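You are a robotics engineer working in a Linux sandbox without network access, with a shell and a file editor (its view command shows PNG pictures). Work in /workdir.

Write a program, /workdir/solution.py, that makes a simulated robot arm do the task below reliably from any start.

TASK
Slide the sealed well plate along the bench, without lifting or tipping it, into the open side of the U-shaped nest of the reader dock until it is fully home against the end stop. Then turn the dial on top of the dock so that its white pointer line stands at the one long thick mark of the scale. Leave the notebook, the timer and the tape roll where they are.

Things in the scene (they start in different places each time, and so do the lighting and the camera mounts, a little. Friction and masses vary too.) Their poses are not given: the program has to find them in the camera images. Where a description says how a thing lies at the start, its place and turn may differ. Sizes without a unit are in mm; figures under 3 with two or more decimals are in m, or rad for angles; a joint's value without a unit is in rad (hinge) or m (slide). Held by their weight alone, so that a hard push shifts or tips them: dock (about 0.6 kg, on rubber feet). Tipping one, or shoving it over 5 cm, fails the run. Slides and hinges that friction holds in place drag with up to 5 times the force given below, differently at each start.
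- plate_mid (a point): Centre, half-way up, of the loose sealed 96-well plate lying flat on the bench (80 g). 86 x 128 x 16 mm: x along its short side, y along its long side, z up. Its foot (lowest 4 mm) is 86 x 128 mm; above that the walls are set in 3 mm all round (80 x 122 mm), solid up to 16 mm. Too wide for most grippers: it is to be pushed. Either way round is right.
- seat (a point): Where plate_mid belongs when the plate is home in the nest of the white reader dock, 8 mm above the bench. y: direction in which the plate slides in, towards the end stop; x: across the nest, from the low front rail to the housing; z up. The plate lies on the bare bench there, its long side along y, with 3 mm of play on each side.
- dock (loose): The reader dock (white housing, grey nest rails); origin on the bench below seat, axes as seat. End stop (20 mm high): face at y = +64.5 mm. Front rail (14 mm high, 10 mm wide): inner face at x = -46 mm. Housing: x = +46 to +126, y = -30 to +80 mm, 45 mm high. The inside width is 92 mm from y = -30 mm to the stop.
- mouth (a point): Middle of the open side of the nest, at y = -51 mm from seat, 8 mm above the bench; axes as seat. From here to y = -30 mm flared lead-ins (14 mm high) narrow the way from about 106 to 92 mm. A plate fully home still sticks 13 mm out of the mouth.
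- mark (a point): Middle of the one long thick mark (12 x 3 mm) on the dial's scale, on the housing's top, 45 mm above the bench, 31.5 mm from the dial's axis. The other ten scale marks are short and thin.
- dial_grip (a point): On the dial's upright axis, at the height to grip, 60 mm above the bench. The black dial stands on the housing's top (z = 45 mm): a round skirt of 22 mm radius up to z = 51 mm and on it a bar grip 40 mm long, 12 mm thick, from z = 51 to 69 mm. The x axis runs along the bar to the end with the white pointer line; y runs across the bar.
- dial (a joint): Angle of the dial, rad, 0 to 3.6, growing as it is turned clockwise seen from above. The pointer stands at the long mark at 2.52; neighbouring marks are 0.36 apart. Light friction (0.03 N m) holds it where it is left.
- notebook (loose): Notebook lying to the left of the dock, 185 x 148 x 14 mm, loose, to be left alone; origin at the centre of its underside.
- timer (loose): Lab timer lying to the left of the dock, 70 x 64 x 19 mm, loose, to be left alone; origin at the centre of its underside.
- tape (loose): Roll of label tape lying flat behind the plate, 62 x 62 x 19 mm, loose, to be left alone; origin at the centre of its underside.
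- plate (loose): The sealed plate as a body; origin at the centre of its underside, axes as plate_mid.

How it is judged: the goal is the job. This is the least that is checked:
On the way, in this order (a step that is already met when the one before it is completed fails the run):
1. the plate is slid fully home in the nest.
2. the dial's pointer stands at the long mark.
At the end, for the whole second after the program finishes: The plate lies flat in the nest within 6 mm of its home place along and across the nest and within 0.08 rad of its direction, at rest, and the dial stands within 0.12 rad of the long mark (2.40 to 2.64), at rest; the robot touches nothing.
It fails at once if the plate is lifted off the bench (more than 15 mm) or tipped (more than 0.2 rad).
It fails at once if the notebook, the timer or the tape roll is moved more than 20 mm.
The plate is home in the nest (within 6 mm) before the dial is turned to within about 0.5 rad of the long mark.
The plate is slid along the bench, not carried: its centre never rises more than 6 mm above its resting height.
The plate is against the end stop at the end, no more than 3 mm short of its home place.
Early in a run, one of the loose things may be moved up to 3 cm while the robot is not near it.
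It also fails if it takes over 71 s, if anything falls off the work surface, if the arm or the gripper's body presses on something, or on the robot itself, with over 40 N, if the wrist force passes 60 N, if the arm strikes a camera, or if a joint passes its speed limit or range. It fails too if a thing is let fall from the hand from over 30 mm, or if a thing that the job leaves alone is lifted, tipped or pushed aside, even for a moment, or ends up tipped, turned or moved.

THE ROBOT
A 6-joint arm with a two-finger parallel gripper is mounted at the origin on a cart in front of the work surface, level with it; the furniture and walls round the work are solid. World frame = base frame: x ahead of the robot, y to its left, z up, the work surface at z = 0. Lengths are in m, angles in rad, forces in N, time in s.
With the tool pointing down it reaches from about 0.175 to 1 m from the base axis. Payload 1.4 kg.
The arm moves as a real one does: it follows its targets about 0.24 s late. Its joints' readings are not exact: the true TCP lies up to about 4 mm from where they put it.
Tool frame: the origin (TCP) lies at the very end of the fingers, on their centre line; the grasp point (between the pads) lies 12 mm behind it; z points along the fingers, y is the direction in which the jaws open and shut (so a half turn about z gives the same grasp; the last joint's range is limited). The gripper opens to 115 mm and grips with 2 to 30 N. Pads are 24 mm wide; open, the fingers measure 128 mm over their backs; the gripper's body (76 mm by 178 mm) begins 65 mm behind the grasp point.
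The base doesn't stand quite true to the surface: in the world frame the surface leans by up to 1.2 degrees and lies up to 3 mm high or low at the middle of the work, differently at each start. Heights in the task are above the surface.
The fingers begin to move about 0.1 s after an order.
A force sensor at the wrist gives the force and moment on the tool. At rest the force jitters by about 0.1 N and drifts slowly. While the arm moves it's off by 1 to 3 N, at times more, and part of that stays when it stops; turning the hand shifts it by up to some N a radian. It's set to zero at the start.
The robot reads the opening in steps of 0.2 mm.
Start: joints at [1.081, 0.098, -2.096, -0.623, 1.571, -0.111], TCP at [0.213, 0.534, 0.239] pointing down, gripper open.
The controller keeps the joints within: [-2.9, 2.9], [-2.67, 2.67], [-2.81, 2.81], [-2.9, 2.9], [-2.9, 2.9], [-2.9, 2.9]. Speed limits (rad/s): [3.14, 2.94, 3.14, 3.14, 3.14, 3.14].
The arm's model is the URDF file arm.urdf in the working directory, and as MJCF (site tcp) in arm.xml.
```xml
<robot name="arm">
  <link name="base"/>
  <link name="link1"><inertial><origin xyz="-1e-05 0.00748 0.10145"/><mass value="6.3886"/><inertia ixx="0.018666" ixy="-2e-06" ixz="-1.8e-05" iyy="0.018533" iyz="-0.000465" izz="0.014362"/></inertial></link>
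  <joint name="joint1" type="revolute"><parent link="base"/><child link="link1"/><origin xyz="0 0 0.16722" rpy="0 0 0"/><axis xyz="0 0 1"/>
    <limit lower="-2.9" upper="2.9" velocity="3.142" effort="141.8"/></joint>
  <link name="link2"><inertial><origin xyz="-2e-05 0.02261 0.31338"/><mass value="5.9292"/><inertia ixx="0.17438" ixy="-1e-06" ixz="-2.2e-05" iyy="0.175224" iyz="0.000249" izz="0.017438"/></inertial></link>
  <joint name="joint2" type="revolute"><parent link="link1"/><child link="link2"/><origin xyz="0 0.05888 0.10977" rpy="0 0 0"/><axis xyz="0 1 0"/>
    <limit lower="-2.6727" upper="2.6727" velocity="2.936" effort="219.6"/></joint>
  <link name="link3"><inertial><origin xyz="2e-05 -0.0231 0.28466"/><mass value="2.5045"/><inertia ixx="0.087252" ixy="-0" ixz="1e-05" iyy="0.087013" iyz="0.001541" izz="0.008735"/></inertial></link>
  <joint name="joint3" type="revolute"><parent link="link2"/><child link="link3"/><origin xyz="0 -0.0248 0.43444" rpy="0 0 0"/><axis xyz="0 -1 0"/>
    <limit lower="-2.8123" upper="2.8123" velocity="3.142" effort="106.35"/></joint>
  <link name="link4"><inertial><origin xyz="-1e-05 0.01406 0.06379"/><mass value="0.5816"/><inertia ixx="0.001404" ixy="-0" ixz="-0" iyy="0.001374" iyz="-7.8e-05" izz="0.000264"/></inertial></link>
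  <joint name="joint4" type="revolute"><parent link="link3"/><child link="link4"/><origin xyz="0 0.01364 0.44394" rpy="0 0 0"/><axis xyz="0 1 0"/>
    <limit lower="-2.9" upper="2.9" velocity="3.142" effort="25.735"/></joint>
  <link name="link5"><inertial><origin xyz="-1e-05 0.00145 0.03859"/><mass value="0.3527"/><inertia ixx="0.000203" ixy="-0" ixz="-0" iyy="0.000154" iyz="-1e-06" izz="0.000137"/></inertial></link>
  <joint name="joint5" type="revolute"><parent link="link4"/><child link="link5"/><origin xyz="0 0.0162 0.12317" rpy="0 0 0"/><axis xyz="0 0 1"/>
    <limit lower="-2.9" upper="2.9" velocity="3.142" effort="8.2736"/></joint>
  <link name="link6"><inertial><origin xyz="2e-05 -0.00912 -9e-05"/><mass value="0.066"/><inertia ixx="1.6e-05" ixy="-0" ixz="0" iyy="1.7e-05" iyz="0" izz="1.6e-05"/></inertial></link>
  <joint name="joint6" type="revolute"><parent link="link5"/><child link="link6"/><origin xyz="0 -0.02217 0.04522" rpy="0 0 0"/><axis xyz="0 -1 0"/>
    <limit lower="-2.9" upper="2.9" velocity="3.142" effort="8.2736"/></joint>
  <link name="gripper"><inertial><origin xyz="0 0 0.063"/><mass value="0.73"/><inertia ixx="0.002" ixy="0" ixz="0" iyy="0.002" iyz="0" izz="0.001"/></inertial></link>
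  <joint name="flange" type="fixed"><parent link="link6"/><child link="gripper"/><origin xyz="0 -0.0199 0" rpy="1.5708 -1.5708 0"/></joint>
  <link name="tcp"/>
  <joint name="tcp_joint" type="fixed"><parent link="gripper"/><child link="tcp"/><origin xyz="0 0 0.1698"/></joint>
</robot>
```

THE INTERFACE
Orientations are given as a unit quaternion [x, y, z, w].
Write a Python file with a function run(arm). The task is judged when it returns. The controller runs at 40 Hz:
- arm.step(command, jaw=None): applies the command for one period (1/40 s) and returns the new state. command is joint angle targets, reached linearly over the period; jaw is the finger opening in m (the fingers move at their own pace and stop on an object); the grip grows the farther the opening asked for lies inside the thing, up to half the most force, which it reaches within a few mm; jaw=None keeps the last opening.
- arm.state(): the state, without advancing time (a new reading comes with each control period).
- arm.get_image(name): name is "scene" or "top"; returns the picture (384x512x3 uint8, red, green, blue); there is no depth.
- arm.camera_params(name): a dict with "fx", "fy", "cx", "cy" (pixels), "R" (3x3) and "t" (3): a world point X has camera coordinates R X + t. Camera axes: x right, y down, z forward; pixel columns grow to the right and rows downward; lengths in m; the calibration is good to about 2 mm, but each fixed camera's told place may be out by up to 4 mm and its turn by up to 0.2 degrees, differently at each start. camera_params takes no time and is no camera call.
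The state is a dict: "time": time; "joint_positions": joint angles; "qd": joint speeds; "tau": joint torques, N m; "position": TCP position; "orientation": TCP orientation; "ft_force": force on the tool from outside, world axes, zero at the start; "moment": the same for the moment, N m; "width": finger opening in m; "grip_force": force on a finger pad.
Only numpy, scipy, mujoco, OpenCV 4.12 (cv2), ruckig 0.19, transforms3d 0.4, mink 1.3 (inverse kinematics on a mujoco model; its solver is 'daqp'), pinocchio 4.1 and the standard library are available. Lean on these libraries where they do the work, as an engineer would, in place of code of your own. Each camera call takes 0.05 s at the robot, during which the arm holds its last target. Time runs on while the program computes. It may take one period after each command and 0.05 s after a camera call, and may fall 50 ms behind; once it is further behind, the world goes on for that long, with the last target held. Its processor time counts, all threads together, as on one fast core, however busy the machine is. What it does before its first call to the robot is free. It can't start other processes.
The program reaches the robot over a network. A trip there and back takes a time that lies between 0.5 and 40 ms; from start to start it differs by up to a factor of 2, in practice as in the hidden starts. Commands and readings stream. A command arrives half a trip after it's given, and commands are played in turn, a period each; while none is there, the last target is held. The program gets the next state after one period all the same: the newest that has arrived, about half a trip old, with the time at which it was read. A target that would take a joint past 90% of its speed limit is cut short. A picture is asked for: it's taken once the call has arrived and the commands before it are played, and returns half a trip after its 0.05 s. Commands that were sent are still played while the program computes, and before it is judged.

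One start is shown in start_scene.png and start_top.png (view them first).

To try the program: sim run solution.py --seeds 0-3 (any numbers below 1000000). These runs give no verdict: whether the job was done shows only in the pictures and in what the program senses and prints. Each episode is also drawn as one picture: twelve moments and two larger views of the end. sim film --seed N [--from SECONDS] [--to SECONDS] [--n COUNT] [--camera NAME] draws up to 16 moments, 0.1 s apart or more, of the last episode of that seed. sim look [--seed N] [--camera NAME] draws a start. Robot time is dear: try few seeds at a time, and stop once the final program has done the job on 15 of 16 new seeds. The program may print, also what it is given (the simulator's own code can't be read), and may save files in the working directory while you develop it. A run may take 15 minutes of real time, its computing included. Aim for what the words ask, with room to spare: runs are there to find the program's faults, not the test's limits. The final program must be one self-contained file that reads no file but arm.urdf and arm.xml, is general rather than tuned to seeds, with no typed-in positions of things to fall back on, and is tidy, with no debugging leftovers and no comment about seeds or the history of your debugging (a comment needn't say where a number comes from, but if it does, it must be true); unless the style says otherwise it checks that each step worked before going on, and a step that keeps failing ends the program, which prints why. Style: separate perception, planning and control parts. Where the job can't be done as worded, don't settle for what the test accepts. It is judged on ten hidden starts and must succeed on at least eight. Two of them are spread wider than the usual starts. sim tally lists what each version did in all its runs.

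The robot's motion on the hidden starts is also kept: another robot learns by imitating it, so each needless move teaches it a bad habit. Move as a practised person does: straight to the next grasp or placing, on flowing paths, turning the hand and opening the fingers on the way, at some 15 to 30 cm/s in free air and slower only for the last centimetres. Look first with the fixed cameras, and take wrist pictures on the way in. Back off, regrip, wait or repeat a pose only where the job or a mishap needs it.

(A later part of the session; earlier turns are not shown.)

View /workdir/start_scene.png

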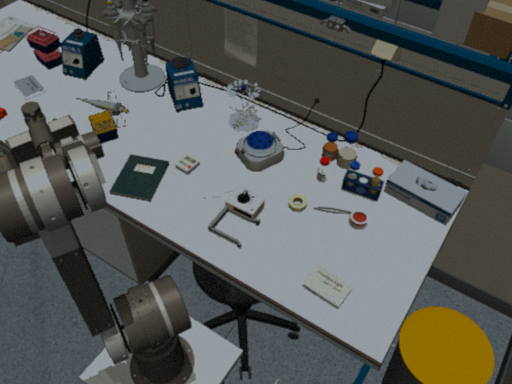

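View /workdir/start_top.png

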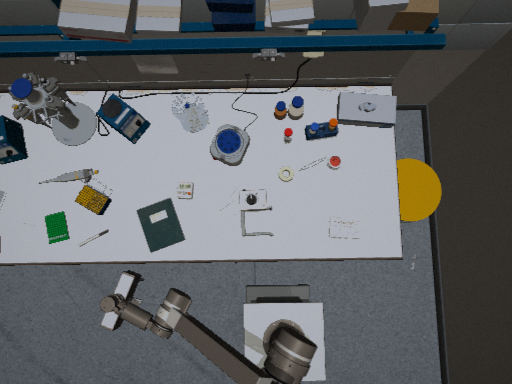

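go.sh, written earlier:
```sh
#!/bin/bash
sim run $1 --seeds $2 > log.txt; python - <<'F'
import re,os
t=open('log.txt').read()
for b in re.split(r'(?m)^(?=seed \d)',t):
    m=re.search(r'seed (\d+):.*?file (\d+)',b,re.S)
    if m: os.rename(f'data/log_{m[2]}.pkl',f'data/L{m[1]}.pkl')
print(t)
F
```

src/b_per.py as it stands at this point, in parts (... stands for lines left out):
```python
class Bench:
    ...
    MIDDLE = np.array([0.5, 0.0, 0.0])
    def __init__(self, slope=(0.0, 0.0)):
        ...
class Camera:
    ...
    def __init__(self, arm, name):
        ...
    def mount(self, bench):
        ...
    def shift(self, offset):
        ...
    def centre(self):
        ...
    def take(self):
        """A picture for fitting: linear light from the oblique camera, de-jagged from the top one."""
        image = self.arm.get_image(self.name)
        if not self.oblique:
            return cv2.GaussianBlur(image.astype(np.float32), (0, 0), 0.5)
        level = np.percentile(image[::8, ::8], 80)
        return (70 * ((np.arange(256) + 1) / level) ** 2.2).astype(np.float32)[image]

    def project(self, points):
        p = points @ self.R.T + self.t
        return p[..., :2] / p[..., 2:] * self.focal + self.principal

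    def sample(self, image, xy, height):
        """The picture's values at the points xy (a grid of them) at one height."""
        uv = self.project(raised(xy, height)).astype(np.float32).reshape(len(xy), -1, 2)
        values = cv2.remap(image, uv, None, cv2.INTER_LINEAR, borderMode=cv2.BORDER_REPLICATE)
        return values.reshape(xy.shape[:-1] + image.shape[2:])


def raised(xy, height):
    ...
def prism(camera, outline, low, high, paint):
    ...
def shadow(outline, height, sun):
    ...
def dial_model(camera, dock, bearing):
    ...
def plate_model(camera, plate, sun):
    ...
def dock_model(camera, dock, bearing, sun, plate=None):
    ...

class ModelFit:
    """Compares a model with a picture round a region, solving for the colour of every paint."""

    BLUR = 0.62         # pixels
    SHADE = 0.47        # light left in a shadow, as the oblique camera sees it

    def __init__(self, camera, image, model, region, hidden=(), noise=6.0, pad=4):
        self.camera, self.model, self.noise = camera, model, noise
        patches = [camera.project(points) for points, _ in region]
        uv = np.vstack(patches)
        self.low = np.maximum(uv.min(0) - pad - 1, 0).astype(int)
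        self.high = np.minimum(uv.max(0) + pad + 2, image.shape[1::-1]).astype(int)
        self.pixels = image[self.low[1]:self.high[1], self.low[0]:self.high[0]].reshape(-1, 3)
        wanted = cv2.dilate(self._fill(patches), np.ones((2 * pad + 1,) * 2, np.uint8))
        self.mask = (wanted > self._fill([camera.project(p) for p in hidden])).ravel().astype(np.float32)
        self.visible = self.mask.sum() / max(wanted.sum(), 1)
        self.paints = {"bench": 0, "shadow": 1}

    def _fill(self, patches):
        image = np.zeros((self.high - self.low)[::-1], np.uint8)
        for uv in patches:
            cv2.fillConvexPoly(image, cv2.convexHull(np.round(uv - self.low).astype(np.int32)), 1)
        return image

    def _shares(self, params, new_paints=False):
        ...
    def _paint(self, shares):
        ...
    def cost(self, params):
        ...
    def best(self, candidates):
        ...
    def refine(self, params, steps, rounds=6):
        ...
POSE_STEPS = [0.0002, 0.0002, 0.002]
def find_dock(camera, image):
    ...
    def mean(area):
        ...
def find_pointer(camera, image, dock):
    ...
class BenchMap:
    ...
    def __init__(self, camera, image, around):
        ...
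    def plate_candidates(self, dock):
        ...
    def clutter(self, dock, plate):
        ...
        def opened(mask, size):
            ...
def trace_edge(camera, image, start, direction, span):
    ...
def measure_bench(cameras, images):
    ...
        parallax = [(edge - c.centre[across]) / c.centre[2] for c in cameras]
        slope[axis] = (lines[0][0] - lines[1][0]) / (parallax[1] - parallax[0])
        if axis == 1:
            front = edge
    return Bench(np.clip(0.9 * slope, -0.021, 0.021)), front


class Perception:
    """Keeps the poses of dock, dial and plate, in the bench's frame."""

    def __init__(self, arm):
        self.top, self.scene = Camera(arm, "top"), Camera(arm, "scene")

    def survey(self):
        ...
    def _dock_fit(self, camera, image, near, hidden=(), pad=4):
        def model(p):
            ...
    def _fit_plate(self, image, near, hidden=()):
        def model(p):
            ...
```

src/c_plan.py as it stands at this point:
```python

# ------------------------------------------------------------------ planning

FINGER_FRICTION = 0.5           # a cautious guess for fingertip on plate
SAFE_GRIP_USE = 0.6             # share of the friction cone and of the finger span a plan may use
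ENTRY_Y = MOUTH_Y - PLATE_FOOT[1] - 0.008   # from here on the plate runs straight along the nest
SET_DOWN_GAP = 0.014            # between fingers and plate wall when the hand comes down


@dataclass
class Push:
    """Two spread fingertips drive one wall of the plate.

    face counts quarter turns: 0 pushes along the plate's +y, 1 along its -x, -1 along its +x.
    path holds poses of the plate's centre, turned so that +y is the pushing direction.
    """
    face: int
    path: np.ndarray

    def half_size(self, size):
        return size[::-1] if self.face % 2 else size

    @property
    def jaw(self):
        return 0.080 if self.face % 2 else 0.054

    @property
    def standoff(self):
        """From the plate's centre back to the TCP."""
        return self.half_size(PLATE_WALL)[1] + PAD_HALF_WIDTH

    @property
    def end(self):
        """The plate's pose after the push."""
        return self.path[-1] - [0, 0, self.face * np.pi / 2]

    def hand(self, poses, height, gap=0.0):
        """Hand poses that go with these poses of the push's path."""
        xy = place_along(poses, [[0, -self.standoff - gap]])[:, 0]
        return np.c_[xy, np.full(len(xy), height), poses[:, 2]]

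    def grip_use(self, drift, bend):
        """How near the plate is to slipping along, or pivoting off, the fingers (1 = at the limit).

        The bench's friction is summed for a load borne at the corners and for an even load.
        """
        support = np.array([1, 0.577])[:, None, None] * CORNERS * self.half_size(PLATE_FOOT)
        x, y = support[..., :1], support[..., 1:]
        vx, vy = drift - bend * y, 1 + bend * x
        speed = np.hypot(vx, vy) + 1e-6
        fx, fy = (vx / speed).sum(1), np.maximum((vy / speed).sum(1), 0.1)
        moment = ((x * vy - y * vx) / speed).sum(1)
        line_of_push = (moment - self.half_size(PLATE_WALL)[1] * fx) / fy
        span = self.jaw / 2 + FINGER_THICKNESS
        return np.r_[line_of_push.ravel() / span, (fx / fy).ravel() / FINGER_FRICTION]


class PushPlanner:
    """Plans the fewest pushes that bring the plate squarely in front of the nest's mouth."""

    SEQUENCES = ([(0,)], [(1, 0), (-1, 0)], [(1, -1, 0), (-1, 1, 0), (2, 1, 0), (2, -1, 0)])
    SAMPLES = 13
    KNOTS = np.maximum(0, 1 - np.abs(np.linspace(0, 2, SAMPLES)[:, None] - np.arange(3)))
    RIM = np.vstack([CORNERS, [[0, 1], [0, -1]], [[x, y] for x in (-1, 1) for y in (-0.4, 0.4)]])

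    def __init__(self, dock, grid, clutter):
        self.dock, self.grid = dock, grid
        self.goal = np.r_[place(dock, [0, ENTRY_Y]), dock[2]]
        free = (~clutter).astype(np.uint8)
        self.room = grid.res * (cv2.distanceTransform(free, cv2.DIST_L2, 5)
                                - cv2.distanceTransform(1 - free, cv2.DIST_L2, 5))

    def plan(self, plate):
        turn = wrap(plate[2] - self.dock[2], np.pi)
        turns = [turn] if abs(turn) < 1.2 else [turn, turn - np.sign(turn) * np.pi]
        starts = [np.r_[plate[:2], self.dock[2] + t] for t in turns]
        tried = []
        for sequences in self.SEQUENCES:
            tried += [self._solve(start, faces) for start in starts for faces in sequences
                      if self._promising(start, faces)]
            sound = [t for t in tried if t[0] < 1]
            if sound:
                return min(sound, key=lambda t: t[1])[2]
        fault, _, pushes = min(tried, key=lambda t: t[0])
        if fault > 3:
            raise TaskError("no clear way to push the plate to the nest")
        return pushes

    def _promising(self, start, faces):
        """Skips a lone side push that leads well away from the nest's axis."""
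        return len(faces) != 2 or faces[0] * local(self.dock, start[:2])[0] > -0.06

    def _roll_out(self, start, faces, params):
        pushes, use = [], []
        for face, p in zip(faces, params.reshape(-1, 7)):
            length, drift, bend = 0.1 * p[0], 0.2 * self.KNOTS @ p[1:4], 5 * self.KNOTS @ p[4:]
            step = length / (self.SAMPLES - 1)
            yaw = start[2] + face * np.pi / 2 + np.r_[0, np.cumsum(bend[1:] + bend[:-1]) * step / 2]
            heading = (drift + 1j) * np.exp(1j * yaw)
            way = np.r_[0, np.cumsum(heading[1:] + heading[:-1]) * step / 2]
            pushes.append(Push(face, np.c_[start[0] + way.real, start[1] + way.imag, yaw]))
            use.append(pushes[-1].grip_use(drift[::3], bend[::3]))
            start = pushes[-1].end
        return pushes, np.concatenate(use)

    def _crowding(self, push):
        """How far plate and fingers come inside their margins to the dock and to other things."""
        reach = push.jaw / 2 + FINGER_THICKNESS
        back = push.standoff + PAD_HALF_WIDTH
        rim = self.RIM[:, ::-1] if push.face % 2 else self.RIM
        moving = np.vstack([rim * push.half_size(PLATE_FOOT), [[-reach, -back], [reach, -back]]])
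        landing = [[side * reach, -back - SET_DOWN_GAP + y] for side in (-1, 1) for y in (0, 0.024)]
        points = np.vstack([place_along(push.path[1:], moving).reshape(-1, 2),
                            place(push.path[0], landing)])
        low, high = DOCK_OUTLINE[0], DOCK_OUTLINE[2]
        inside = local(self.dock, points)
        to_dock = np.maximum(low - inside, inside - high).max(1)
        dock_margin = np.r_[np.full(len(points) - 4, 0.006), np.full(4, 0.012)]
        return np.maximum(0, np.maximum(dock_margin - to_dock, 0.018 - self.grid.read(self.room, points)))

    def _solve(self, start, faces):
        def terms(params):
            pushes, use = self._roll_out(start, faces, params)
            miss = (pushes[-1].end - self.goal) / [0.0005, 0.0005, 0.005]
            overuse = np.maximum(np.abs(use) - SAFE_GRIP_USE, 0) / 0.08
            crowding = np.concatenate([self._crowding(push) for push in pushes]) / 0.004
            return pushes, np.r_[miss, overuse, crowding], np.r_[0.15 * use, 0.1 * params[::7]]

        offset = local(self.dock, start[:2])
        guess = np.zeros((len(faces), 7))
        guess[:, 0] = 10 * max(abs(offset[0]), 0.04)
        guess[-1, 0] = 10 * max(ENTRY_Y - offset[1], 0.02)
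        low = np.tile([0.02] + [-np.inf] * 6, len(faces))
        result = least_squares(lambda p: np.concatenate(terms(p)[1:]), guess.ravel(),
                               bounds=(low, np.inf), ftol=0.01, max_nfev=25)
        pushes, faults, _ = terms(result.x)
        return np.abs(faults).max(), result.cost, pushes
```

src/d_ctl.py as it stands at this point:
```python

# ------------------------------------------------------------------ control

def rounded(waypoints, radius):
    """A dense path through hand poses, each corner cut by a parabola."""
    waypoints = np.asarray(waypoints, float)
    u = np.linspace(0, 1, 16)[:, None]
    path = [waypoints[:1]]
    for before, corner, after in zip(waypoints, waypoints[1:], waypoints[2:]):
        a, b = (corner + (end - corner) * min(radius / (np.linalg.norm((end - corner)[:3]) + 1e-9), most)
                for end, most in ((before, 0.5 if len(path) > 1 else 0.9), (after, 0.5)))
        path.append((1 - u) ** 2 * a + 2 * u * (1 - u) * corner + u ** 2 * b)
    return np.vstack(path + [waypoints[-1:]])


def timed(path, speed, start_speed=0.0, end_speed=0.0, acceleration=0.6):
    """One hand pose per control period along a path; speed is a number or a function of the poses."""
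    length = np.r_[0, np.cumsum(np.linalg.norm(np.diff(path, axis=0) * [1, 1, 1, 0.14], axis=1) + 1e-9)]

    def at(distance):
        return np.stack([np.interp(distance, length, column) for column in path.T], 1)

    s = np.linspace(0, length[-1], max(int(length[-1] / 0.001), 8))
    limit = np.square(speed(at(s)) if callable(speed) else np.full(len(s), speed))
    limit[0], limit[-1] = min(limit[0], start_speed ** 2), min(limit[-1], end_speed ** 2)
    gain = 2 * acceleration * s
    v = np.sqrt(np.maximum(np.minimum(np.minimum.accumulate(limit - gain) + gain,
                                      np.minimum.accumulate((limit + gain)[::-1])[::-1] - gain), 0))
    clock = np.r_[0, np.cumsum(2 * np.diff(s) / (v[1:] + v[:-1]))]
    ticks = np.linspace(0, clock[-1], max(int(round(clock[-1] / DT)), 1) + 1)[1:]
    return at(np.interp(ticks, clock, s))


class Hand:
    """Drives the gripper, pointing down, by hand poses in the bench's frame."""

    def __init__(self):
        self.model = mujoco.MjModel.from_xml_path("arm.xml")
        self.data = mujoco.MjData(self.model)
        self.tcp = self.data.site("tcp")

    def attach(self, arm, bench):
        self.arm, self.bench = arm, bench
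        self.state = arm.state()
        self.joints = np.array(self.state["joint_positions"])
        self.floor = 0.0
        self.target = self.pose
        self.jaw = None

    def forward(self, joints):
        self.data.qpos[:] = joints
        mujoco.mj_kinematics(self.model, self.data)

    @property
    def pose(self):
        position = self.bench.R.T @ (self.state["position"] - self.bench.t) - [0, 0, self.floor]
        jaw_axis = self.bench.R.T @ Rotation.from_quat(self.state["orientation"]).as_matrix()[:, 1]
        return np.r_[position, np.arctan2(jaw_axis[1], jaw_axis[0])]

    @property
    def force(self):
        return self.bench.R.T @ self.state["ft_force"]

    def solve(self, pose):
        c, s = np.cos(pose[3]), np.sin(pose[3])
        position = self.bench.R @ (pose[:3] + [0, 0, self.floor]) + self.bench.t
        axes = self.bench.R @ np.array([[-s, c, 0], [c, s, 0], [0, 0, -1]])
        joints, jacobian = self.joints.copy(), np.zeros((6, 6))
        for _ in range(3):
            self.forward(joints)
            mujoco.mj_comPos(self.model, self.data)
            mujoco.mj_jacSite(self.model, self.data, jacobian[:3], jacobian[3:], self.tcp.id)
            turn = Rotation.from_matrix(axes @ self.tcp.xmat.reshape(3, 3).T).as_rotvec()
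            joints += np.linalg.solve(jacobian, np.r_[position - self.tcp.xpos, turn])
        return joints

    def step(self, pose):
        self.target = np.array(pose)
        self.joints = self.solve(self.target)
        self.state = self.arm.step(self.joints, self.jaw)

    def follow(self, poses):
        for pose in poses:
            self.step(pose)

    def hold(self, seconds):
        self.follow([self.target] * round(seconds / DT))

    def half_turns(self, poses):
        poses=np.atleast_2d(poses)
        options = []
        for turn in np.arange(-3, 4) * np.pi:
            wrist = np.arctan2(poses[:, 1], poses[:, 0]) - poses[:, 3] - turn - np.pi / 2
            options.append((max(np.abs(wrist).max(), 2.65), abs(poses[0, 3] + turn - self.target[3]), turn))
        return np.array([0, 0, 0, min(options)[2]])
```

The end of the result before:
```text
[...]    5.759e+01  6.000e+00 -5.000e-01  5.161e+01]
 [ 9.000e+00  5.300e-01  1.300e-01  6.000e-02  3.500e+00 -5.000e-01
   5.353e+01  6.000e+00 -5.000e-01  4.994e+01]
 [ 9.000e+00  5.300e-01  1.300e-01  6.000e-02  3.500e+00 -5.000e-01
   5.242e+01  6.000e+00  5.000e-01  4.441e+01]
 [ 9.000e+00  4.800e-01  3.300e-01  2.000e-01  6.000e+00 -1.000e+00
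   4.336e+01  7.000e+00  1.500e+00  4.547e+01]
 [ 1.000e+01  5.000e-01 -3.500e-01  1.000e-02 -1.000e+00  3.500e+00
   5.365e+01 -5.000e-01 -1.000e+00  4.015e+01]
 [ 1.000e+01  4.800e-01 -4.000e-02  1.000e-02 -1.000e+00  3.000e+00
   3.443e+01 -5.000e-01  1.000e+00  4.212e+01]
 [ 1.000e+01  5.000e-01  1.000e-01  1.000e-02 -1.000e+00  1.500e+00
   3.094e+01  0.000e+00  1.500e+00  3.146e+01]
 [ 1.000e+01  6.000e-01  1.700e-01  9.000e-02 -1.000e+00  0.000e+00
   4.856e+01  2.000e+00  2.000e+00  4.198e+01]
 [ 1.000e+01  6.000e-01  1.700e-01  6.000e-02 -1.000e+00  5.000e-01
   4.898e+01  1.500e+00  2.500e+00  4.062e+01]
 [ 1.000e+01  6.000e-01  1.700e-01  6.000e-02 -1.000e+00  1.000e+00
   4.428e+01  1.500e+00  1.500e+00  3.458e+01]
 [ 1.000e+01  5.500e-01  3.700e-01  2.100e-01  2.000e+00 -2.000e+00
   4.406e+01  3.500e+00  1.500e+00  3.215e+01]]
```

```bash
cd /workdir; python - <<'E'
s=open('src/b_per.py').read()
s=s[:s.index('class Perception:')]
s=s.replace("region, hidden=(), noise","region, noise")
s=s.replace("""        wanted = cv2.dilate(self._fill(patches), np.ones((2 * pad + 1,) * 2, np.uint8))
        self.mask = (wanted > self._fill([camera.project(p) for p in hidden])).ravel().astype(np.float32)
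        self.visible = self.mask.sum() / max(wanted.sum(), 1)
        self.paints = {"bench": 0, "shadow": 1}

    def _fill(self, patches):
        image = np.zeros((self.high - self.low)[::-1], np.uint8)
        for uv in patches:
            cv2.fillConvexPoly(image, cv2.convexHull(np.round(uv - self.low).astype(np.int32)), 1)
        return image
""","""        mask = np.zeros((self.high - self.low)[::-1], np.float32)
        for uv in patches:
            cv2.fillConvexPoly(mask, cv2.convexHull(np.round(uv - self.low).astype(np.int32)), 1)
        self.mask = cv2.dilate(mask, np.ones((2 * pad + 1,) * 2, np.uint8)).ravel()
        self.paints = {"bench": 0, "shadow": 1}
""")
s=s.replace("""            return cv2.GaussianBlur(image.astype(np.float32), (0, 0), 0.5)""","""            return cv2.GaussianBlur(image.astype(np.float32) + 1, (0, 0), 0.5)""")
s=s.replace("""    def sample(self, image, xy, height):""","""    def clear_view(self, capsules, shape):
        \"\"\"A picture that is 0 where the capsules (end, end, radius) block the view, and 1 elsewhere.\"\"\"
        view = np.ones(shape[:2], np.uint8)
        for a, b, radius in capsules:
            ends = np.array([a, b])
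            width = 2 * radius * self.focal[0] / (ends @ self.R[2] + self.t[2]).min()
            cv2.line(view, *map(tuple, np.round(self.project(ends)).astype(int).tolist()), 0, int(width) + 2)
        return view

    def sample(self, image, xy, height):""")
s+='''class Patch:
    """How a thing looked in the first picture, for finding it again beside the arm and its shadow."""

    RES = 0.002

    def __init__(self, camera, image, pose, outline, height, contrast):
        self.camera, self.height, self.contrast = camera, height, contrast
        self.low, self.high = outline[0], outline[2]
        self.pattern = self._detail(self._grey(image), place(pose, self._cells(0)))
        self.pattern[[0, -1]] = self.pattern[:, [0, -1]] = 0

    def _cells(self, margin):
        return Grid(self.RES, self.low - margin * self.RES, self.high + (margin + 0.5) * self.RES).xy

    def _grey(self, image):
        return np.log(image[..., 0] + image[..., 1] + image[..., 2]) / (2.2 if self.camera.oblique else 1)

    def _detail(self, grey, xy):
        view = self.camera.sample(grey, xy, self.height)
        return np.tanh((cv2.GaussianBlur(view, (0, 0), 0.8) - cv2.GaussianBlur(view, (0, 0), 2.5)) / self.contrast)

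    def find(self, image, clear, near, reach, turn):
        """Best pose within reach and turn of near, and how well it matches (0 to 1)."""
        margin = int(reach / self.RES)
        cells, grey, energy = self._cells(margin), self._grey(image), self.pattern ** 2
        yaws, scores = near[2] + np.arange(-round(turn / 0.04), round(turn / 0.04) + 1) * 0.04, []
        for yaw in yaws:
            xy = place(np.r_[near[:2], yaw], cells)
            seen = self.camera.sample(clear, xy, self.height).astype(np.float32)
            detail = self._detail(grey, xy) * seen
            overlap, expected, found = (cv2.matchTemplate(a, b, cv2.TM_CCORR) for a, b in (
                (detail, self.pattern), (seen, energy), (detail ** 2, np.ones_like(energy))))
            floor = 0.4 * energy.sum()
            scores.append(overlap / np.sqrt(np.maximum(expected, floor) * np.maximum(found, floor)))
        scores = np.array(scores)
        index = np.array(np.unravel_index(scores.argmax(), scores.shape))
        if np.any(index == 0) or np.any(index + 1 == scores.shape):
            return near, 0.0
        k, i, j = index + peak_offset(scores[tuple(slice(n - 1, n + 2) for n in index)])
        yaw = yaws[0] + 0.04 * k
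        return np.r_[near[:2] + rot(yaw) @ [i - margin, j - margin] * self.RES, yaw], scores.max()


def peak_offset(block):
    """Where a quadratic through a 3 x 3 x 3 block of scores peaks, from the block's middle."""
    x, y, z = np.mgrid[-1:2, -1:2, -1:2].reshape(3, -1)
    terms = np.c_[x, y, z, x * x, y * y, z * z, x * y, x * z, y * z, np.ones(27)]
    c = np.linalg.lstsq(terms, block.ravel(), rcond=None)[0]
    curvature = [[2 * c[3], c[6], c[7]], [c[6], 2 * c[4], c[8]], [c[7], c[8], 2 * c[5]]]
    return np.clip(-np.linalg.lstsq(curvature, c[:3], rcond=None)[0], -1, 1)


def find_hand(camera, image, pose):
    """How far along the bench the hand appears from the pose its joints give, or None.

    Matches the rim of the dark wrist cap and the edges of the gripper's white top.
    """
    outwards = pose[:2] / np.linalg.norm(pose[:2])
    angle = np.arctan2(outwards[1], outwards[0]) + np.linspace(-1.9, 1.9, 24)
    rim = np.c_[np.cos(angle), np.sin(angle)]
    edges = [(k * x, j * 18.7, 0, -j) for k in (-1, 1) for j in (-1, 1) for x in np.linspace(42, 78, 6)]
    edges += [(k * 84, y, -k, 0) for k in (-1, 1) for y in np.linspace(-13, 13, 8)]
    edge, inwards = (np.array(edges, float)[:, i:i + 2] @ rot(pose[3]).T for i in (0, 2))
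    beside_link = (edge @ outwards > 0) | (np.abs(edge @ rot(np.pi / 2) @ outwards) > 42)
    marks = ((rim * 0.0253, rim, 0.235), (edge[beside_link] * MM, inwards[beside_link], 0.155))

    grey, best = image[..., 1].copy(), np.zeros(2)
    for reach, step in ((8, 0.0015), (6, 0.0003)):
        offsets = best + np.mgrid[-reach:reach + 1, -reach:reach + 1].reshape(2, -1).T * step
        rise = np.hstack([np.subtract(*(
            camera.sample(grey, pose[:2] + offsets[:, None] + points + side * 0.002 * brighter, pose[2] + height)
            for side in (1, -1))) for points, brighter, height in marks]).mean(1)
        best = offsets[rise.argmax()]
    return best if rise.max() > 15 else None


def apart(a, b):
    """Roughly how far the corners of a plate-sized thing lie apart at two poses."""
    return np.linalg.norm(a[:2] - b[:2]) + 0.05 * abs(wrap(a[2] - b[2], np.pi))


class Perception:
    """Keeps the poses of dock and plate (in the bench's frame) and the bearing of the dial."""

    def __init__(self, arm):
        self.top, self.scene = Camera(arm, "top"), Camera(arm, "scene")
        top, scene = self.top.take(), self.scene.take()
        self.bench, self.front_edge = measure_bench((self.top, self.scene), (top, scene))
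        self.top.mount(self.bench)
        self.scene.mount(self.bench)
        self._survey_dock(top, scene)

        bench_map = BenchMap(self.scene, scene, self.dock[:2])
        found = [self._fit_plate(scene, pose) for pose in bench_map.plate_candidates(self.dock)]
        if not found:
            raise TaskError("the plate is not to be seen")
        self.plate = min(found, key=lambda fit: fit[0])[1]
        self.grid, self.clutter = bench_map.grid, bench_map.clutter(self.dock, self.plate)

        self.dock_patch = Patch(self.top, top, self.dock, box(-70, 136, -60, 88), 0.02, 0.15)
        self.plate_patches = {
            camera: Patch(camera, image, self.plate, box(-48, 48, -68, 68), 0.016, 0.04)
            for camera, image in ((self.top, top), (self.scene, scene))}

    def _survey_dock(self, top, scene):
        """Fits the dock and its shadow in both pictures, and brings the cameras to agree on it."""
        def fit(camera, image, near, pad=4):
            def model(p):
                return dock_model(camera, p[:3], self.bearing, p[3:])
            return ModelFit(camera, image, model, model(near), pad=pad)

        rough = np.r_[find_dock(self.top, top), 0, 0]
        self.bearing = find_pointer(self.top, top, rough[:3])
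        from_top = fit(self.top, top, rough).refine(rough, POSE_STEPS + [0, 0], 3)

        oblique = fit(self.scene, scene, from_top, pad=7)
        rough = oblique.refine(from_top, POSE_STEPS[:2] + [0, 0, 0], 3)
        suns = [np.r_[rough[:3], x, y] for x in (-0.6, -0.2, 0.2, 0.6) for y in (-0.6, -0.2, 0.2, 0.6)]
        from_scene = oblique.refine(oblique.best(suns), POSE_STEPS[:2] + [0, 0.02, 0.02])
        self.sun = from_top[3:] = from_scene[3:]
        from_top = fit(self.top, top, from_top).refine(from_top, POSE_STEPS + [0, 0])

        self.dock = np.r_[0.65 * from_top[:2] + 0.35 * from_scene[:2], from_top[2]]
        self.top.shift(from_top[:2] - self.dock[:2])
        self.scene.shift(from_scene[:2] - self.dock[:2])
        self.read_dial({self.top: top, self.scene: scene})

    def _fit_plate(self, image, near):
        def model(p):
            return plate_model(self.scene, p, self.sun)

        fit = ModelFit(self.scene, image, model, model(near), noise=4.0)
        starts = [near + [x, y, 0] for x in (-0.004, 0, 0.004, 0.008) for y in (-0.003, 0.003)]
        pose = fit.refine(fit.best(starts), POSE_STEPS)
        pose = fit.refine(fit.best([pose, pose + [0, 0, np.pi]]), POSE_STEPS)
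        return fit.cost(pose), pose

    def read_dial(self, images):
        self.bearing = find_pointer(self.top, images[self.top], self.dock)

    def update_dock(self, image, capsules, tolerance=0.0):
        """Looks for the dock in a top picture; True if it has moved by more than the tolerance."""
        clear = self.top.clear_view(capsules, image.shape)
        for reach, turn in ((0.008, 0.04), (0.05, 0.32)):
            pose, match = self.dock_patch.find(image, clear, self.dock, reach, turn)
            if match > 0.6:
                break
        moved = match > 0.45 and apart(pose, self.dock) > tolerance
        if moved:
            self.dock = pose
        return moved

    def find_plate(self, camera, image, capsules, reach=0.04, turn=0.28):
        """The plate's pose near where it is thought to be, or None if it cannot be made out."""
        clear = camera.clear_view(capsules, image.shape)
        for search in ((0.008, 0.04), (reach, turn)):
            pose, match = self.plate_patches[camera].find(image, clear, self.plate, *search)
            if match > 0.6:
                break
        return pose if match > 0.5 else None

    def update_plate(self, camera, image, capsules, tolerance):
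        """True if the plate is seen more than the tolerance away from where it was thought to be."""
        pose = self.find_plate(camera, image, capsules)
        moved = pose is not None and apart(pose, self.plate) > tolerance
        if moved:
            self.plate = pose
        return moved

'''
open('src/b_per.py','w').write(s)

s=open('src/c_plan.py').read()
s=s.replace('''    @property
    def end(self):
        """The plate's pose after the push."""
        return self.path[-1] - [0, 0, self.face * np.pi / 2]
''','''    @property
    def end(self):
        """The plate's pose after the push."""
        return self.path[-1] - [0, 0, self.face * np.pi / 2]

    def plate_at(self, hand, start):
        """Where the plate, which lay at start, is when the pushing hand has reached a pose."""
        turned = wrap(hand[3] - self.path[0, 2], np.pi)
        centre = place(np.r_[hand[:2], self.path[0, 2] + turned], [0, self.standoff])
        return np.r_[centre, start[2] + turned]
''')
s=s.replace('''    def __init__(self, dock, grid, clutter):
        self.dock, self.grid = dock, grid
        self.goal = np.r_[place(dock, [0, ENTRY_Y]), dock[2]]
        free = (~clutter).astype(np.uint8)
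''','''    def __init__(self, grid, clutter, front_edge):
        self.grid, self.front_edge = grid, front_edge
        free = (~clutter | (grid.xy[..., 0] < front_edge + 0.02)).astype(np.uint8)
''')
s=s.replace('''    def plan(self, plate):
        turn = wrap(plate[2] - self.dock[2], np.pi)
''','''    def plan(self, plate, dock):
        self.dock = dock
        across, along, turn = plate_in_dock(plate, dock)
        nose = across - PLATE_FOOT[1] * np.sin(turn)
        if along > ENTRY_Y - 0.02 and max(abs(across), abs(nose)) < (0.02 if along > ENTRY_Y + 0.02 else 0.005):
            return [Push(0, np.array([np.r_[plate[:2], dock[2] + turn]]))]

''')
a=s.index("        low, high = DOCK_OUTLINE[0]");b=s.index("    def _solve")
s=s[:a]+'''        dock_margin = np.r_[np.full(len(points) - 4, dock_margin), np.full(4, 0.010)]
        crowding = np.maximum(dock_margin - self._from_dock(points), 0.015 - self.grid.read(self.room, points))
        return np.maximum(0, np.r_[crowding, self.front_edge + 0.025 - push.path[1:, 0]])

    def _from_dock(self, points):
        inside = local(self.dock, points)
        return np.maximum(DOCK_OUTLINE[0] - inside, inside - DOCK_OUTLINE[2]).max(1)

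'''+s[b:]
s=s.replace("def _crowding(self, push):","def _crowding(self, push, dock_margin):").replace('margins to the dock and to other things."""','margins to dock, clutter and bench edge."""')
a=s.index("        def terms(params):");b=s.index("        offset = local(self.dock")
s=s[:a]+'''        dock_margin = min(0.006, self._from_dock(place(start, self.RIM * PLATE_FOOT)).min())

        def terms(params):
            pushes, use = self._roll_out(start, faces, params)
            end = pushes[-1].end
            across, along = local(self.dock, end[:2])
            miss = [across / 0.0005, min(along - ENTRY_Y, 0) / 0.001, (end[2] - self.dock[2]) / 0.005]
            overuse = np.maximum(np.abs(use) - SAFE_GRIP_USE, 0) / 0.08
            crowding = np.concatenate([self._crowding(push, dock_margin) for push in pushes]) / 0.004
            overhang = np.maximum(self.front_edge + 0.06 - np.concatenate([p.path[:, 0] for p in pushes]), 0)
            effort = np.r_[0.15 * use, 0.1 * params[::7], 10 * overhang, (along - ENTRY_Y) / 0.01]
            return pushes, np.r_[miss, overuse, crowding], effort

'''+s[b:]
s+='''
def insertion(dock, start):
    """Poses of the plate from the end of a planned push to just short of the end stop."""
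    across, along, turn = plate_in_dock(start, dock)
    y = np.linspace(along, max(along, -STOP_ZONE), 12)
    left = np.clip(1 - (y - along) / 0.04, 0, 1)
    return np.c_[place(dock, np.c_[across * left, y]), start[2] + turn * (left - 1)]


def transit(start, goal, dock):
    """Hand path that rises clear of things, crosses over and comes straight down on the goal."""
    line = local(dock, np.linspace(start[:2], goal[:2], 40))
    from_housing = np.maximum(HOUSING[0] - line, line - HOUSING[2]).max(1).min()
    height = max(0.100 if from_housing < 0.06 else 0.060, goal[2])
    rise = [at_height(start, height)] if start[2] < height - 0.01 else []
    return [start, *rise, at_height(goal, height), goal]


def at_height(pose, height):
    return np.r_[pose[:2], height, pose[3]]


def half_turns(poses, present_yaw):
    """Offset for hand poses: the half turns that suit the wrist's range and need the least turning."""
    options = []
    for turn in np.arange(-3, 4) * np.pi:
        wrist = np.arctan2(poses[:, 1], poses[:, 0]) - poses[:, 3] - turn - np.pi / 2
        options.append((max(np.abs(wrist).max(), 2.7), abs(poses[0, 3] + turn - present_yaw), turn))
    return np.array([0, 0, 0, min(options)[2]])


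def viewpoint(dock, present):
    """A hand pose to the left of the dock, from which neither camera's view of it is blocked."""
    angle = np.arctan2(dock[1], dock[0]) + 0.5
    swing = angle - np.arctan2(present[1], present[0])
    return np.r_[rot(angle) @ [np.linalg.norm(dock[:2]), 0], 0.18, present[3] + swing]

'''
s=s.replace("SET_DOWN_GAP = 0.014 ","STOP_ZONE = 0.007               # the plate may meet the end stop this far from where it is expected\nSET_DOWN_GAP = 0.014 ")
open('src/c_plan.py','w').write(s)

s=open('src/d_ctl.py').read()
s=s[:s.index('class Hand:')]
s=s.replace("""    waypoints = np.asarray(waypoints, float)
""","""    waypoints = np.asarray(waypoints, float)
    waypoints = waypoints[np.r_[True, np.abs(np.diff(waypoints, axis=0)).max(1) > 1e-6]]
""")
s+='''class Hand:
    """Drives the gripper, pointing down, by hand poses in the bench's frame."""

    SENSOR_HEIGHT = 0.165       # of the force sensor above what the fingertips touch

    def __init__(self, arm, model, bench):
        self.arm, self.bench = arm, bench
        self.model, self.data = model, mujoco.MjData(model)
        self.tcp = self.data.site("tcp")
        self.state = arm.state()
        self.joints = np.array(self.state["joint_positions"])
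        self.offset = np.zeros(3)           # true position less the one the joints give
        self.target, self.speed, self.jaw = self.pose, 0.0, None
        self.loads = [self._load()]
        self.tare()

    def _to_bench(self, point):
        return (point - self.bench.t) @ self.bench.R + self.offset

    def _load(self):
        """Force on the fingertips; its sideways part comes from the moment, which is far less noisy."""
        mx, my, _ = self.state["moment"]
        return np.array([-my / self.SENSOR_HEIGHT, mx / self.SENSOR_HEIGHT, self.state["ft_force"][2]])

    def tare(self):
        self.zero = np.median(self.loads[-6:], 0)

    def force(self, periods=3):
        return np.median(self.loads[-periods:], 0) - self.zero

    @property
    def pose(self):
        jaw_axis = Rotation.from_quat(self.state["orientation"]).as_matrix()[:, 1] @ self.bench.R
        return np.r_[self._to_bench(self.state["position"]), np.arctan2(jaw_axis[1], jaw_axis[0])]

    def correct(self, seen_offset):
        """Takes in how far from its supposed place the hand was seen, without moving it."""
        self.offset[:2] += seen_offset
        self.target[:2] += seen_offset

    def capsules(self):
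        """The arm's bulk at present, as capsules (end, end, radius) in the bench's frame."""
        self.state = self.arm.state()
        self.data.qpos[:] = self.state["joint_positions"]
        mujoco.mj_kinematics(self.model, self.data)
        shoulder, elbow, wrist, _, cap = self._to_bench(self.data.xpos[2:7])
        tip, left = self._to_bench(self.tcp.xpos), self.data.xaxis[1]
        side, jaw, up = self.tcp.xmat.reshape(3, 3).T * [[1], [1], [-1]]
        return [(shoulder, elbow, 0.075), (elbow + 0.07 * left, elbow - 0.07 * left, 0.085),
                (elbow - 0.04 * left, wrist - 0.045 * left, 0.055), (wrist, wrist - 0.09 * left, 0.042),
                (wrist, cap, 0.036), (tip + 0.1 * up, tip + 0.23 * up, 0.03),
                (tip + 0.1 * up, tip + 0.1 * up + 0.04 * side, 0.022)] + [
            (tip + height * up - reach * jaw, tip + height * up + reach * jaw, radius)
            for height, reach, radius in ((0.14, 0.078, 0.028), (0.095, 0.078, 0.028), (0.03, 0.03, 0.014))]

    def _solve(self, pose):
        """Joint angles for a hand pose, by Newton steps from the last ones."""
        c, s = np.cos(pose[3]), np.sin(pose[3])
        position = self.bench.R @ (pose[:3] - self.offset) + self.bench.t
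        axes = self.bench.R @ np.array([[-s, c, 0], [c, s, 0], [0, 0, -1]])
        joints, jacobian = self.joints.copy(), np.zeros((6, 6))
        for _ in range(2):
            self.data.qpos[:] = joints
            mujoco.mj_kinematics(self.model, self.data)
            mujoco.mj_comPos(self.model, self.data)
            mujoco.mj_jacSite(self.model, self.data, jacobian[:3], jacobian[3:], self.tcp.id)
            turn = Rotation.from_matrix(axes @ self.tcp.xmat.reshape(3, 3).T).as_rotvec()
            joints += np.linalg.solve(jacobian, np.r_[position - self.tcp.xpos, turn])
        if np.any(np.abs(joints) > self.model.jnt_range[:, 1] - 0.03):
            raise TaskError("the path leaves the arm's range")
        return joints

    def step(self, pose):
        self.speed = np.linalg.norm(pose[:3] - self.target[:3]) / DT
        self.target = np.array(pose)
        self.joints = self._solve(self.target)
        self.state = self.arm.step(self.joints, self.jaw)
        self.loads.append(self._load())

    def follow(self, poses, until=None):
        """Streams poses until a condition holds; returns those left over, or None if it never did."""
        for i, pose in enumerate(poses):
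            self.step(pose)
            if until and until():
                return poses[i + 1:]
        return None

    def hold(self, seconds, until=None):
        return self.follow([self.target] * round(seconds / DT), until)

    def skim(self):
        """Raises all further poses a little while the fingertips rub on the bench."""
        if self.force(2)[2] > 5 and self.offset[2] > -0.006:
            self.offset[2] -= 0.0003

    def give_way(self, poses):
        """Follows poses while yielding sideways to the load, so as not to drag what is held."""
        shift = np.zeros(4)
        for pose in poses:
            load = self.force()[:2]
            excess = load * max(0.0, 1 - 0.4 / (np.linalg.norm(load) + 1e-9))
            shift[:2] = np.clip(shift[:2] + np.clip(0.001 * excess, -0.004, 0.004) * DT, -0.005, 0.005)
            self.step(pose + shift)

'''
open('src/d_ctl.py','w').write(s)
E
cat > src/e_task.py <<'E'

# ------------------------------------------------------------------ the task

TRAVEL_SPEED, PUSH_SPEED, ENTRY_SPEED, CREEP_SPEED = 0.28, 0.11, 0.05, 0.012
PUSH_HEIGHT, LOOK_HEIGHT, GRIP_HEIGHT = 0.0075, 0.023, 0.058
BAR_THICKNESS, DIAL_JAW = 0.012, 0.034
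TIME_TO_GIVE_UP = 58


def settling(height):
    """Speed law for travel that slows as it comes down to a height."""
    def speed(poses):
        coming_down = np.arange(len(poses)) >= poses[:, 2].argmax()
        slow = 0.04 + 3 * np.maximum(poses[:, 2] - height, 0)
        return np.where(coming_down, np.minimum(slow, TRAVEL_SPEED), TRAVEL_SPEED)
    return speed


class Task:
    def __init__(self, arm):
        model = mujoco.MjModel.from_xml_path("arm.xml")
        self.world = world = Perception(arm)
        self.planner = PushPlanner(world.grid, world.clutter, world.front_edge)
        self.hand = Hand(arm, model, world.bench)
        self.touching = None        # the push whose wall the fingers are on

    def run(self):
        self.seat_plate()
        for _ in range(3):
            seated_at = self.world.dock
            self.turn_dial()
            self.inspect()
            if not self.plate_stayed_home(seated_at):
                print("the plate is no longer against the stop: pushing it home again")
                self.seat_plate()
                self.inspect()
            if abs(self.world.bearing - MARK_BEARING) < 0.15:
                print("done: the plate is home and the pointer stands at the long mark")
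                return
            print("the pointer is not at the long mark: turning it again")
            self.check_time()
        raise TaskError("the dial would not stay at the long mark")

    def check_time(self):
        if self.hand.state["time"] > TIME_TO_GIVE_UP:
            raise TaskError("no time is left for another try")

    # -------------------------------------------------------------- looking

    def glance(self, dock_tolerance, plate_tolerance=None, at_hand=False):
        """One top picture; True if dock or plate are not where they were thought to be."""
        world, hand = self.world, self.hand
        image, capsules = world.top.take(), hand.capsules()
        offset = find_hand(world.top, image, hand.pose) if at_hand else None
        if offset is not None:
            hand.correct(offset)
        moved = world.update_dock(image, capsules, dock_tolerance)
        if plate_tolerance is not None:
            moved |= world.update_plate(world.top, image, capsules, plate_tolerance)
        return moved

    def inspect(self):
        """Clears the cameras' view, then finds dock, dial and plate anew."""
        world, hand = self.world, self.hand
        self.travel(viewpoint(world.dock, hand.target), TRAVEL_SPEED)
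        images, capsules = {c: c.take() for c in (world.top, world.scene)}, hand.capsules()
        world.update_dock(images[world.top], capsules)
        world.read_dial(images)
        for camera in (world.scene, world.top):
            pose = world.find_plate(camera, images[camera], capsules, reach=0.09, turn=1.0)
            if pose is not None:
                world.plate = pose
                return
        print("the plate cannot be made out: going by where it was pushed")

    def plate_stayed_home(self, seated_at):
        world = self.world
        dock_drift = local(seated_at, place(world.dock, [0, 0.0645]))[1] - 0.0645
        across, along, turn = plate_in_dock(world.plate, world.dock)
        return dock_drift < 0.002 and along > -0.005 and abs(across) < 0.008 and abs(turn) < 0.12

    # -------------------------------------------------------------- moving

    def travel(self, goal, speed, until=None):
        """Leaves whatever the fingers were pushing and goes to a hand pose."""
        hand = self.hand
        lead = []
        if self.touching:
            lead = [hand.target]
            away = hand.target[:2] - self.world.plate[:2]
            start = hand.target + np.r_[0.008 * away / np.linalg.norm(away), 0, 0]
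        else:
            start = hand.target
        self.touching = None
        path = rounded(lead + transit(start, goal, self.world.dock), 0.06)
        return hand.follow(timed(path, speed, 0 if lead else hand.speed, 0.03), until)

    # -------------------------------------------------------------- the plate

    def seat_plate(self):
        world, mishaps = self.world, 0
        pushes = self.planner.plan(world.plate, world.dock)
        while True:
            self.check_time()
            push, last = pushes[0], len(pushes) == 1
            outcome = self.drive(push, last) if self.set_down(push) else "moved"
            if outcome == "home":
                return
            if outcome == "done":
                pushes = pushes[1:]
                continue
            if outcome != "moved":
                mishaps += 1
                print(f"the push ended early ({outcome})")
                if mishaps == 4:
                    raise TaskError(f"the plate would not go home ({outcome})")
                self.inspect()
            pushes = self.planner.plan(world.plate, world.dock)

    def set_down(self, push):
        """Brings the fingers behind the plate's wall; False if something is seen to have moved."""
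        world, hand = self.world, self.hand
        poses = push.hand(push.path, PUSH_HEIGHT)
        if self.touching and self.touching.face == push.face == 0 and np.linalg.norm(
                poses[0, :2] - hand.target[:2]) < 0.012:
            return True
        goal = push.hand(push.path[:1], LOOK_HEIGHT, SET_DOWN_GAP)[0] + half_turns(poses, hand.target[3])
        if np.abs(goal - hand.target).max() < 0.002:
            return True

        def near_plate():
            return np.linalg.norm(hand.pose[:2] - world.plate[:2]) < 0.22

        def lifted():
            return hand.pose[2] > 0.010

        from_afar = not near_plate()
        if from_afar:
            hand.jaw = push.jaw
        rest = self.travel(goal, settling(LOOK_HEIGHT), near_plate if from_afar else lifted)
        hand.jaw = push.jaw
        if from_afar and world.update_plate(world.scene, world.scene.take(), hand.capsules(), 0.003):
            return False
        hand.follow([] if rest is None else rest)
        return not self.glance(0.002, 0.006, at_hand=True)

    def drive(self, push, last):
        """Pushes the plate along its path and, on the last push, on to the end stop."""
        world, hand = self.world, self.hand
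        plate_start, dock = world.plate, world.dock
        path = np.vstack([push.path, insertion(dock, push.path[-1])[1:]]) if last else push.path
        poses = push.hand(path, PUSH_HEIGHT)
        poses[:, 3] += np.pi * round((hand.target[3] - poses[0, 3]) / np.pi)
        first_touch = poses[0]
        if self.touching:
            way = np.vstack([hand.target, poses[1:]])
        else:
            hand.tare()
            landing = np.r_[push.hand(path[:1], PUSH_HEIGHT, SET_DOWN_GAP)[0, :3], first_touch[3]]
            way = np.vstack([rounded([hand.target, landing, first_touch], 0.008), poses[1:]])
        fresh, self.touching = not self.touching, push

        def depth(hand_poses):
            """How far the plate's centre is along the nest, from its home."""
            return local(dock, hand_poses[..., :2])[..., 1] + push.standoff

        def speed(p):
            limit = np.full(len(p), PUSH_SPEED)
            if fresh:
                limit[np.linalg.norm(p[:, :2] - first_touch[:2], axis=1) < SET_DOWN_GAP + 0.008] = 0.045
            if last:
                limit[np.abs(depth(p) - ENTRY_Y - 0.02) < 0.02] = ENTRY_SPEED
                limit = np.minimum(limit, CREEP_SPEED + 2.5 * np.maximum(-STOP_ZONE - depth(p), 0))
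            return limit

        def resistance(periods=3):
            return -hand.force(periods)[:2] @ rot(hand.target[3] - first_touch[3] + path[0, 2])[:, 1]

        def blocked():
            hand.skim()
            return resistance() > 2.0 or hand.force()[2] > 25

        rest = timed(way, speed, min(hand.speed, 0.04), CREEP_SPEED if last else 0, acceleration=0.35)
        if last and depth(first_touch) < ENTRY_Y - 0.12:
            rest = hand.follow(rest, lambda: blocked() or depth(hand.target) > ENTRY_Y - 0.08)
            world.plate = push.plate_at(hand.target, plate_start)
            if not blocked() and self.glance(0.004):
                return "moved"
        stuck = blocked() or hand.follow(rest, blocked) is not None
        if not last and not stuck:
            hand.hold(0.1)
            world.plate = push.plate_at(hand.target, plate_start)
            return "done"

        forward = np.r_[rot(dock[2])[:, 1], 0, 0]
        if not stuck:
            sliding = resistance(12)
            creep = timed(np.array([hand.target, hand.target + (2 * STOP_ZONE + 0.004) * forward]),
                          CREEP_SPEED, CREEP_SPEED, CREEP_SPEED)
            stuck = hand.follow(creep, lambda: blocked() or resistance(2) > sliding + 0.9) is not None
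        reached = hand.pose
        world.plate = push.plate_at(reached, plate_start)
        self.ease_off(reached)
        if not stuck:
            return "no end stop was felt"
        if not last or depth(reached) < -STOP_ZONE:
            return "the plate is blocked"
        self.glance(0.0, at_hand=True)
        return "home"

    def ease_off(self, reached):
        """Takes back the part of the push that the lagging arm has not yet made, and a little more."""
        hand = self.hand
        away = reached[:2] - self.world.plate[:2]
        hand.target = np.r_[reached[:2], hand.target[2:]]
        back = hand.target + np.r_[0.003 * away / np.linalg.norm(away), 0, 0]
        hand.follow(np.linspace(hand.target, back, 9))

    # -------------------------------------------------------------- the dial

    def turn_dial(self):
        world, hand = self.world, self.hand
        axis = place(world.dock, DIAL_AXIS)
        poses = np.array([np.r_[axis, GRIP_HEIGHT, world.dock[2] + bearing + np.pi / 2]
                          for bearing in (world.bearing, MARK_BEARING)])
        poses += half_turns(poses, hand.target[3])
        rest = self.travel(poses[0], settling(GRIP_HEIGHT), lambda: hand.pose[2] > 0.03)
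        hand.jaw = DIAL_JAW
        hand.follow(rest)
        hand.hold(0.1)
        hand.tare()

        hand.jaw = BAR_THICKNESS - 0.006
        gripped = hand.hold(0.8, lambda: hand.state["grip_force"] > 4) is not None
        if gripped:
            hand.give_way(np.vstack([timed(poses, 0.16, acceleration=0.4), [poses[1]] * 12]))
        if not gripped or abs(hand.state["width"] - BAR_THICKNESS) > 0.003:
            print("the fingers did not hold the dial's bar squarely")
        hand.jaw = DIAL_JAW
        hand.hold(0.5, lambda: hand.state["width"] > BAR_THICKNESS + 0.004)


def run(arm):
    try:
        Task(arm).run()
    except TaskError as error:
        print(f"stopped: {error}")
E
cat > src/dev.py <<'E'

def run(arm):
    import traceback
    arm=Logged(arm); T=Task.__new__(Task); now=lambda:round(arm.S[-1][2]['time'],2) if arm.S else 0
    def spy(o,name,fmt):
        f=getattr(o,name) if not isinstance(o,dict) else o[name]
        def g(*a,**k):
            r=f(*a,**k); print(now(),name,fmt(a,r)); return r
        setattr(o,name,g) if not isinstance(o,dict) else o.__setitem__(name,g)
    if not hasattr(Patch,'spied'):
        Patch.spied=1
        spy(Patch,'find',lambda a,r:(a[0].camera.name,'dock' if a[0].contrast>.1 else 'plate',a[4],(plate_in_dock(r[0],a[3])*1e3).round(1).tolist(),round(float(r[1]),2)))
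        spy(globals(),'find_hand',lambda a,r:None if r is None else (r*1e3).round(1))
        spy(PushPlanner,'plan',lambda a,r:(plate_in_dock(a[1],a[2]).round(3).tolist(),[p.face for p in r]))
        spy(Task,'ease_off',lambda a,r:((plate_in_dock(a[0].world.plate,a[0].world.dock)*1e3).round(1),a[0].hand.offset.round(4)))
        spy(Task,'inspect',lambda a,r:((plate_in_dock(a[0].world.plate,a[0].world.dock)*1e3).round(1),round(a[0].world.bearing-MARK_BEARING,3)))
    try: T.__init__(arm); print('dock',T.world.dock.round(3),round(T.world.bearing,2)); T.run()
    except TaskError as e: print('stopped',e)
    except Exception: print(traceback.format_exc())
    arm.save((T.world.dock,T.world.plate))
E
cat > mk.sh <<'E'
cat src/{a_head,b_per,c_plan,d_ctl,e_task}.py > solution.py; cp solution.py pl.py; cat solution.py src/{log,dev}.py > exp.py
E
bash mk.sh; ./go.sh exp.py 9-10
```

```text
seed 9: ran (33.83 s, 2.17 s of it while the program computed)
  peaks (forces smoothed over 0.04 s; joint_speed as a share of its limit): {'wrist_N': 9.74, 'joint_speed': 0.44}
  printed:
    dock [0.449 0.089 0.097] 0.53
    0 plan ([0.119, -0.217, 0.527], [1, 0])
    3.57 find ('scene', 'plate', 0.008, [0.0, 0.0, 0.0], 0.0)
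    3.57 find ('scene', 'plate', 0.04, [1.1, 23.5, 0.6], 0.85)
    3.57 plan ([0.109, -0.196, 0.528], [1, 0])
    4.88 find_hand [3.9 1.2]
    4.88 find ('top', 'dock', 0.008, [-0.0, 0.0, 0.2], 0.99)
    4.88 find ('top', 'plate', 0.008, [0.0, 0.0, 0.0], 0.0)
    4.88 find ('top', 'plate', 0.04, [-0.0, -34.0, 0.0], 0.36)
    9.59 find_hand [-0.6  0.3]
    9.59 find ('top', 'dock', 0.008, [-0.0, -0.0, 0.3], 0.99)
    9.59 find ('top', 'plate', 0.008, [-2.1, -0.5, -12.9], 0.7)
    14.81 ease_off (array([ 0. , -0.6, -0.1]), array([0.0033, 0.0015, 0.    ]))
    14.81 find_hand [-0.6  1.5]
    14.81 find ('top', 'dock', 0.008, [0.1, 1.1, -6.4], 0.85)
    21.56 find ('top', 'dock', 0.008, [0.2, 0.0, -10.1], 0.79)
    21.56 find ('scene', 'plate', 0.008, [1.2, 2.4, -20.1], 0.55)
    21.56 find ('scene', 'plate', 0.09, [1.2, 2.3, -20.2], 0.55)
    21.56 inspect (array([ 0.9,  0.6, -3.6]), np.float64(0.181))
    the pointer is not at the long mark: turning it again
    26.87 find ('top', 'dock', 0.008, [-0.8, -1.7, -10.9], 0.77)
    26.87 find ('scene', 'plate', 0.008, [-1.0, -1.8, -4.8], 0.56)
    26.87 find ('scene', 'plate', 0.09, [-1.0, -1.8, -4.4], 0.55)
    26.87 inspect (array([0.7, 0.5, 2.8]), np.float64(0.193))
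    the pointer is not at the long mark: turning it again
    32.06 find ('top', 'dock', 0.008, [-0.9, -2.1, -4.1], 0.77)
    32.06 find ('scene', 'plate', 0.008, [-0.9, -2.0, -10.6], 0.55)
    32.06 find ('scene', 'plate', 0.09, [-0.8, -2.0, -10.7], 0.55)
    32.06 inspect (array([ 0.8,  0.7, -3.7]), np.float64(0.203))
    the pointer is not at the long mark: turning it again
    stopped the dial would not stay at the long mark
    file 10043174
seed 10: ran (33.07 s, 2.7 s of it while the program computed)
  peaks (forces smoothed over 0.04 s; joint_speed as a share of its limit): {'wrist_N': 8.65, 'joint_speed': 0.43}
  printed:
    dock [ 0.511  0.156 -0.152] 0.29
    0 plan ([0.031, -0.421, 0.357], [0])
    3.73 find ('scene', 'plate', 0.008, [0.1, 0.1, 0.3], 0.91)
    5.35 find_hand [1.5 0.6]
    5.35 find ('top', 'dock', 0.008, [0.0, 0.0, 0.0], 0.0)
    5.35 find ('top', 'dock', 0.05, [-15.3, 7.9, -0.2], 0.89)
    5.35 find ('top', 'plate', 0.008, [0.3, 0.4, -5.6], 0.51)
    5.35 find ('top', 'plate', 0.04, [0.3, 0.4, -5.3], 0.51)
    5.35 plan ([0.046, -0.428, 0.357], [0])
    8.94 find ('top', 'dock', 0.008, [0.0, -0.0, -0.1], 0.91)
    12.83 ease_off (array([ 0. , -1.4, -0. ]), array([0.0015, 0.0006, 0.    ]))
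    12.83 find_hand [0.6 2.7]
    12.83 find ('top', 'dock', 0.008, [-0.0, 1.5, -8.8], 0.83)
    19.13 find ('top', 'dock', 0.008, [0.0, 0.0, 0.0], 0.0)
    19.13 find ('top', 'dock', 0.05, [-0.3, -0.6, -31.7], 0.83)
    19.13 find ('scene', 'plate', 0.008, [0.0, 0.0, 0.0], 0.0)
    19.13 find ('scene', 'plate', 0.09, [0.5, -11.9, -20.2], 0.45)
    19.13 find ('top', 'plate', 0.008, [0.0, 0.0, 0.0], 0.0)
    19.13 find ('top', 'plate', 0.09, [1.9, -3.3, -105.4], 0.41)
    the plate cannot be made out: going by where it was pushed
    19.13 inspect (array([ 0.5, -2.3, 40.5]), np.float64(0.235))
    the pointer is not at the long mark: turning it again
    25.18 find ('top', 'dock', 0.008, [-1.2, -3.7, 7.4], 0.81)
    25.18 find ('scene', 'plate', 0.008, [0.0, 0.0, 0.0], 0.0)
    25.18 find ('scene', 'plate', 0.09, [0.2, 3.3, -50.2], 0.47)
    25.18 find ('top', 'plate', 0.008, [0.0, 0.0, 0.0], 0.0)
    25.18 find ('top', 'plate', 0.09, [1.1, -2.8, -94.4], 0.5)
    the plate cannot be made out: going by where it was pushed
    25.18 inspect (array([ 1.6,  1.4, 33.1]), np.float64(0.159))
    the pointer is not at the long mark: turning it again
    31.08 find ('top', 'dock', 0.008, [-1.3, -2.7, 1.1], 0.82)
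    31.08 find ('scene', 'plate', 0.008, [0.0, 0.0, 0.0], 0.0)
    31.08 find ('scene', 'plate', 0.09, [-1.8, 1.3, -53.2], 0.47)
    31.08 find ('top', 'plate', 0.008, [0.0, 0.0, 0.0], 0.0)
    31.08 find ('top', 'plate', 0.09, [-1.1, -4.6, -99.7], 0.47)
    the plate cannot be made out: going by where it was pushed
    31.08 inspect (array([ 3.,  4., 32.]), np.float64(0.139))
    done: the plate is home and the pointer stands at the long mark
    file 8789214
seed 9 drawn, picture: /workdir/pics/film_32_9.png
seed 10 drawn, picture: /workdir/pics/film_32_10.png
2 run
```

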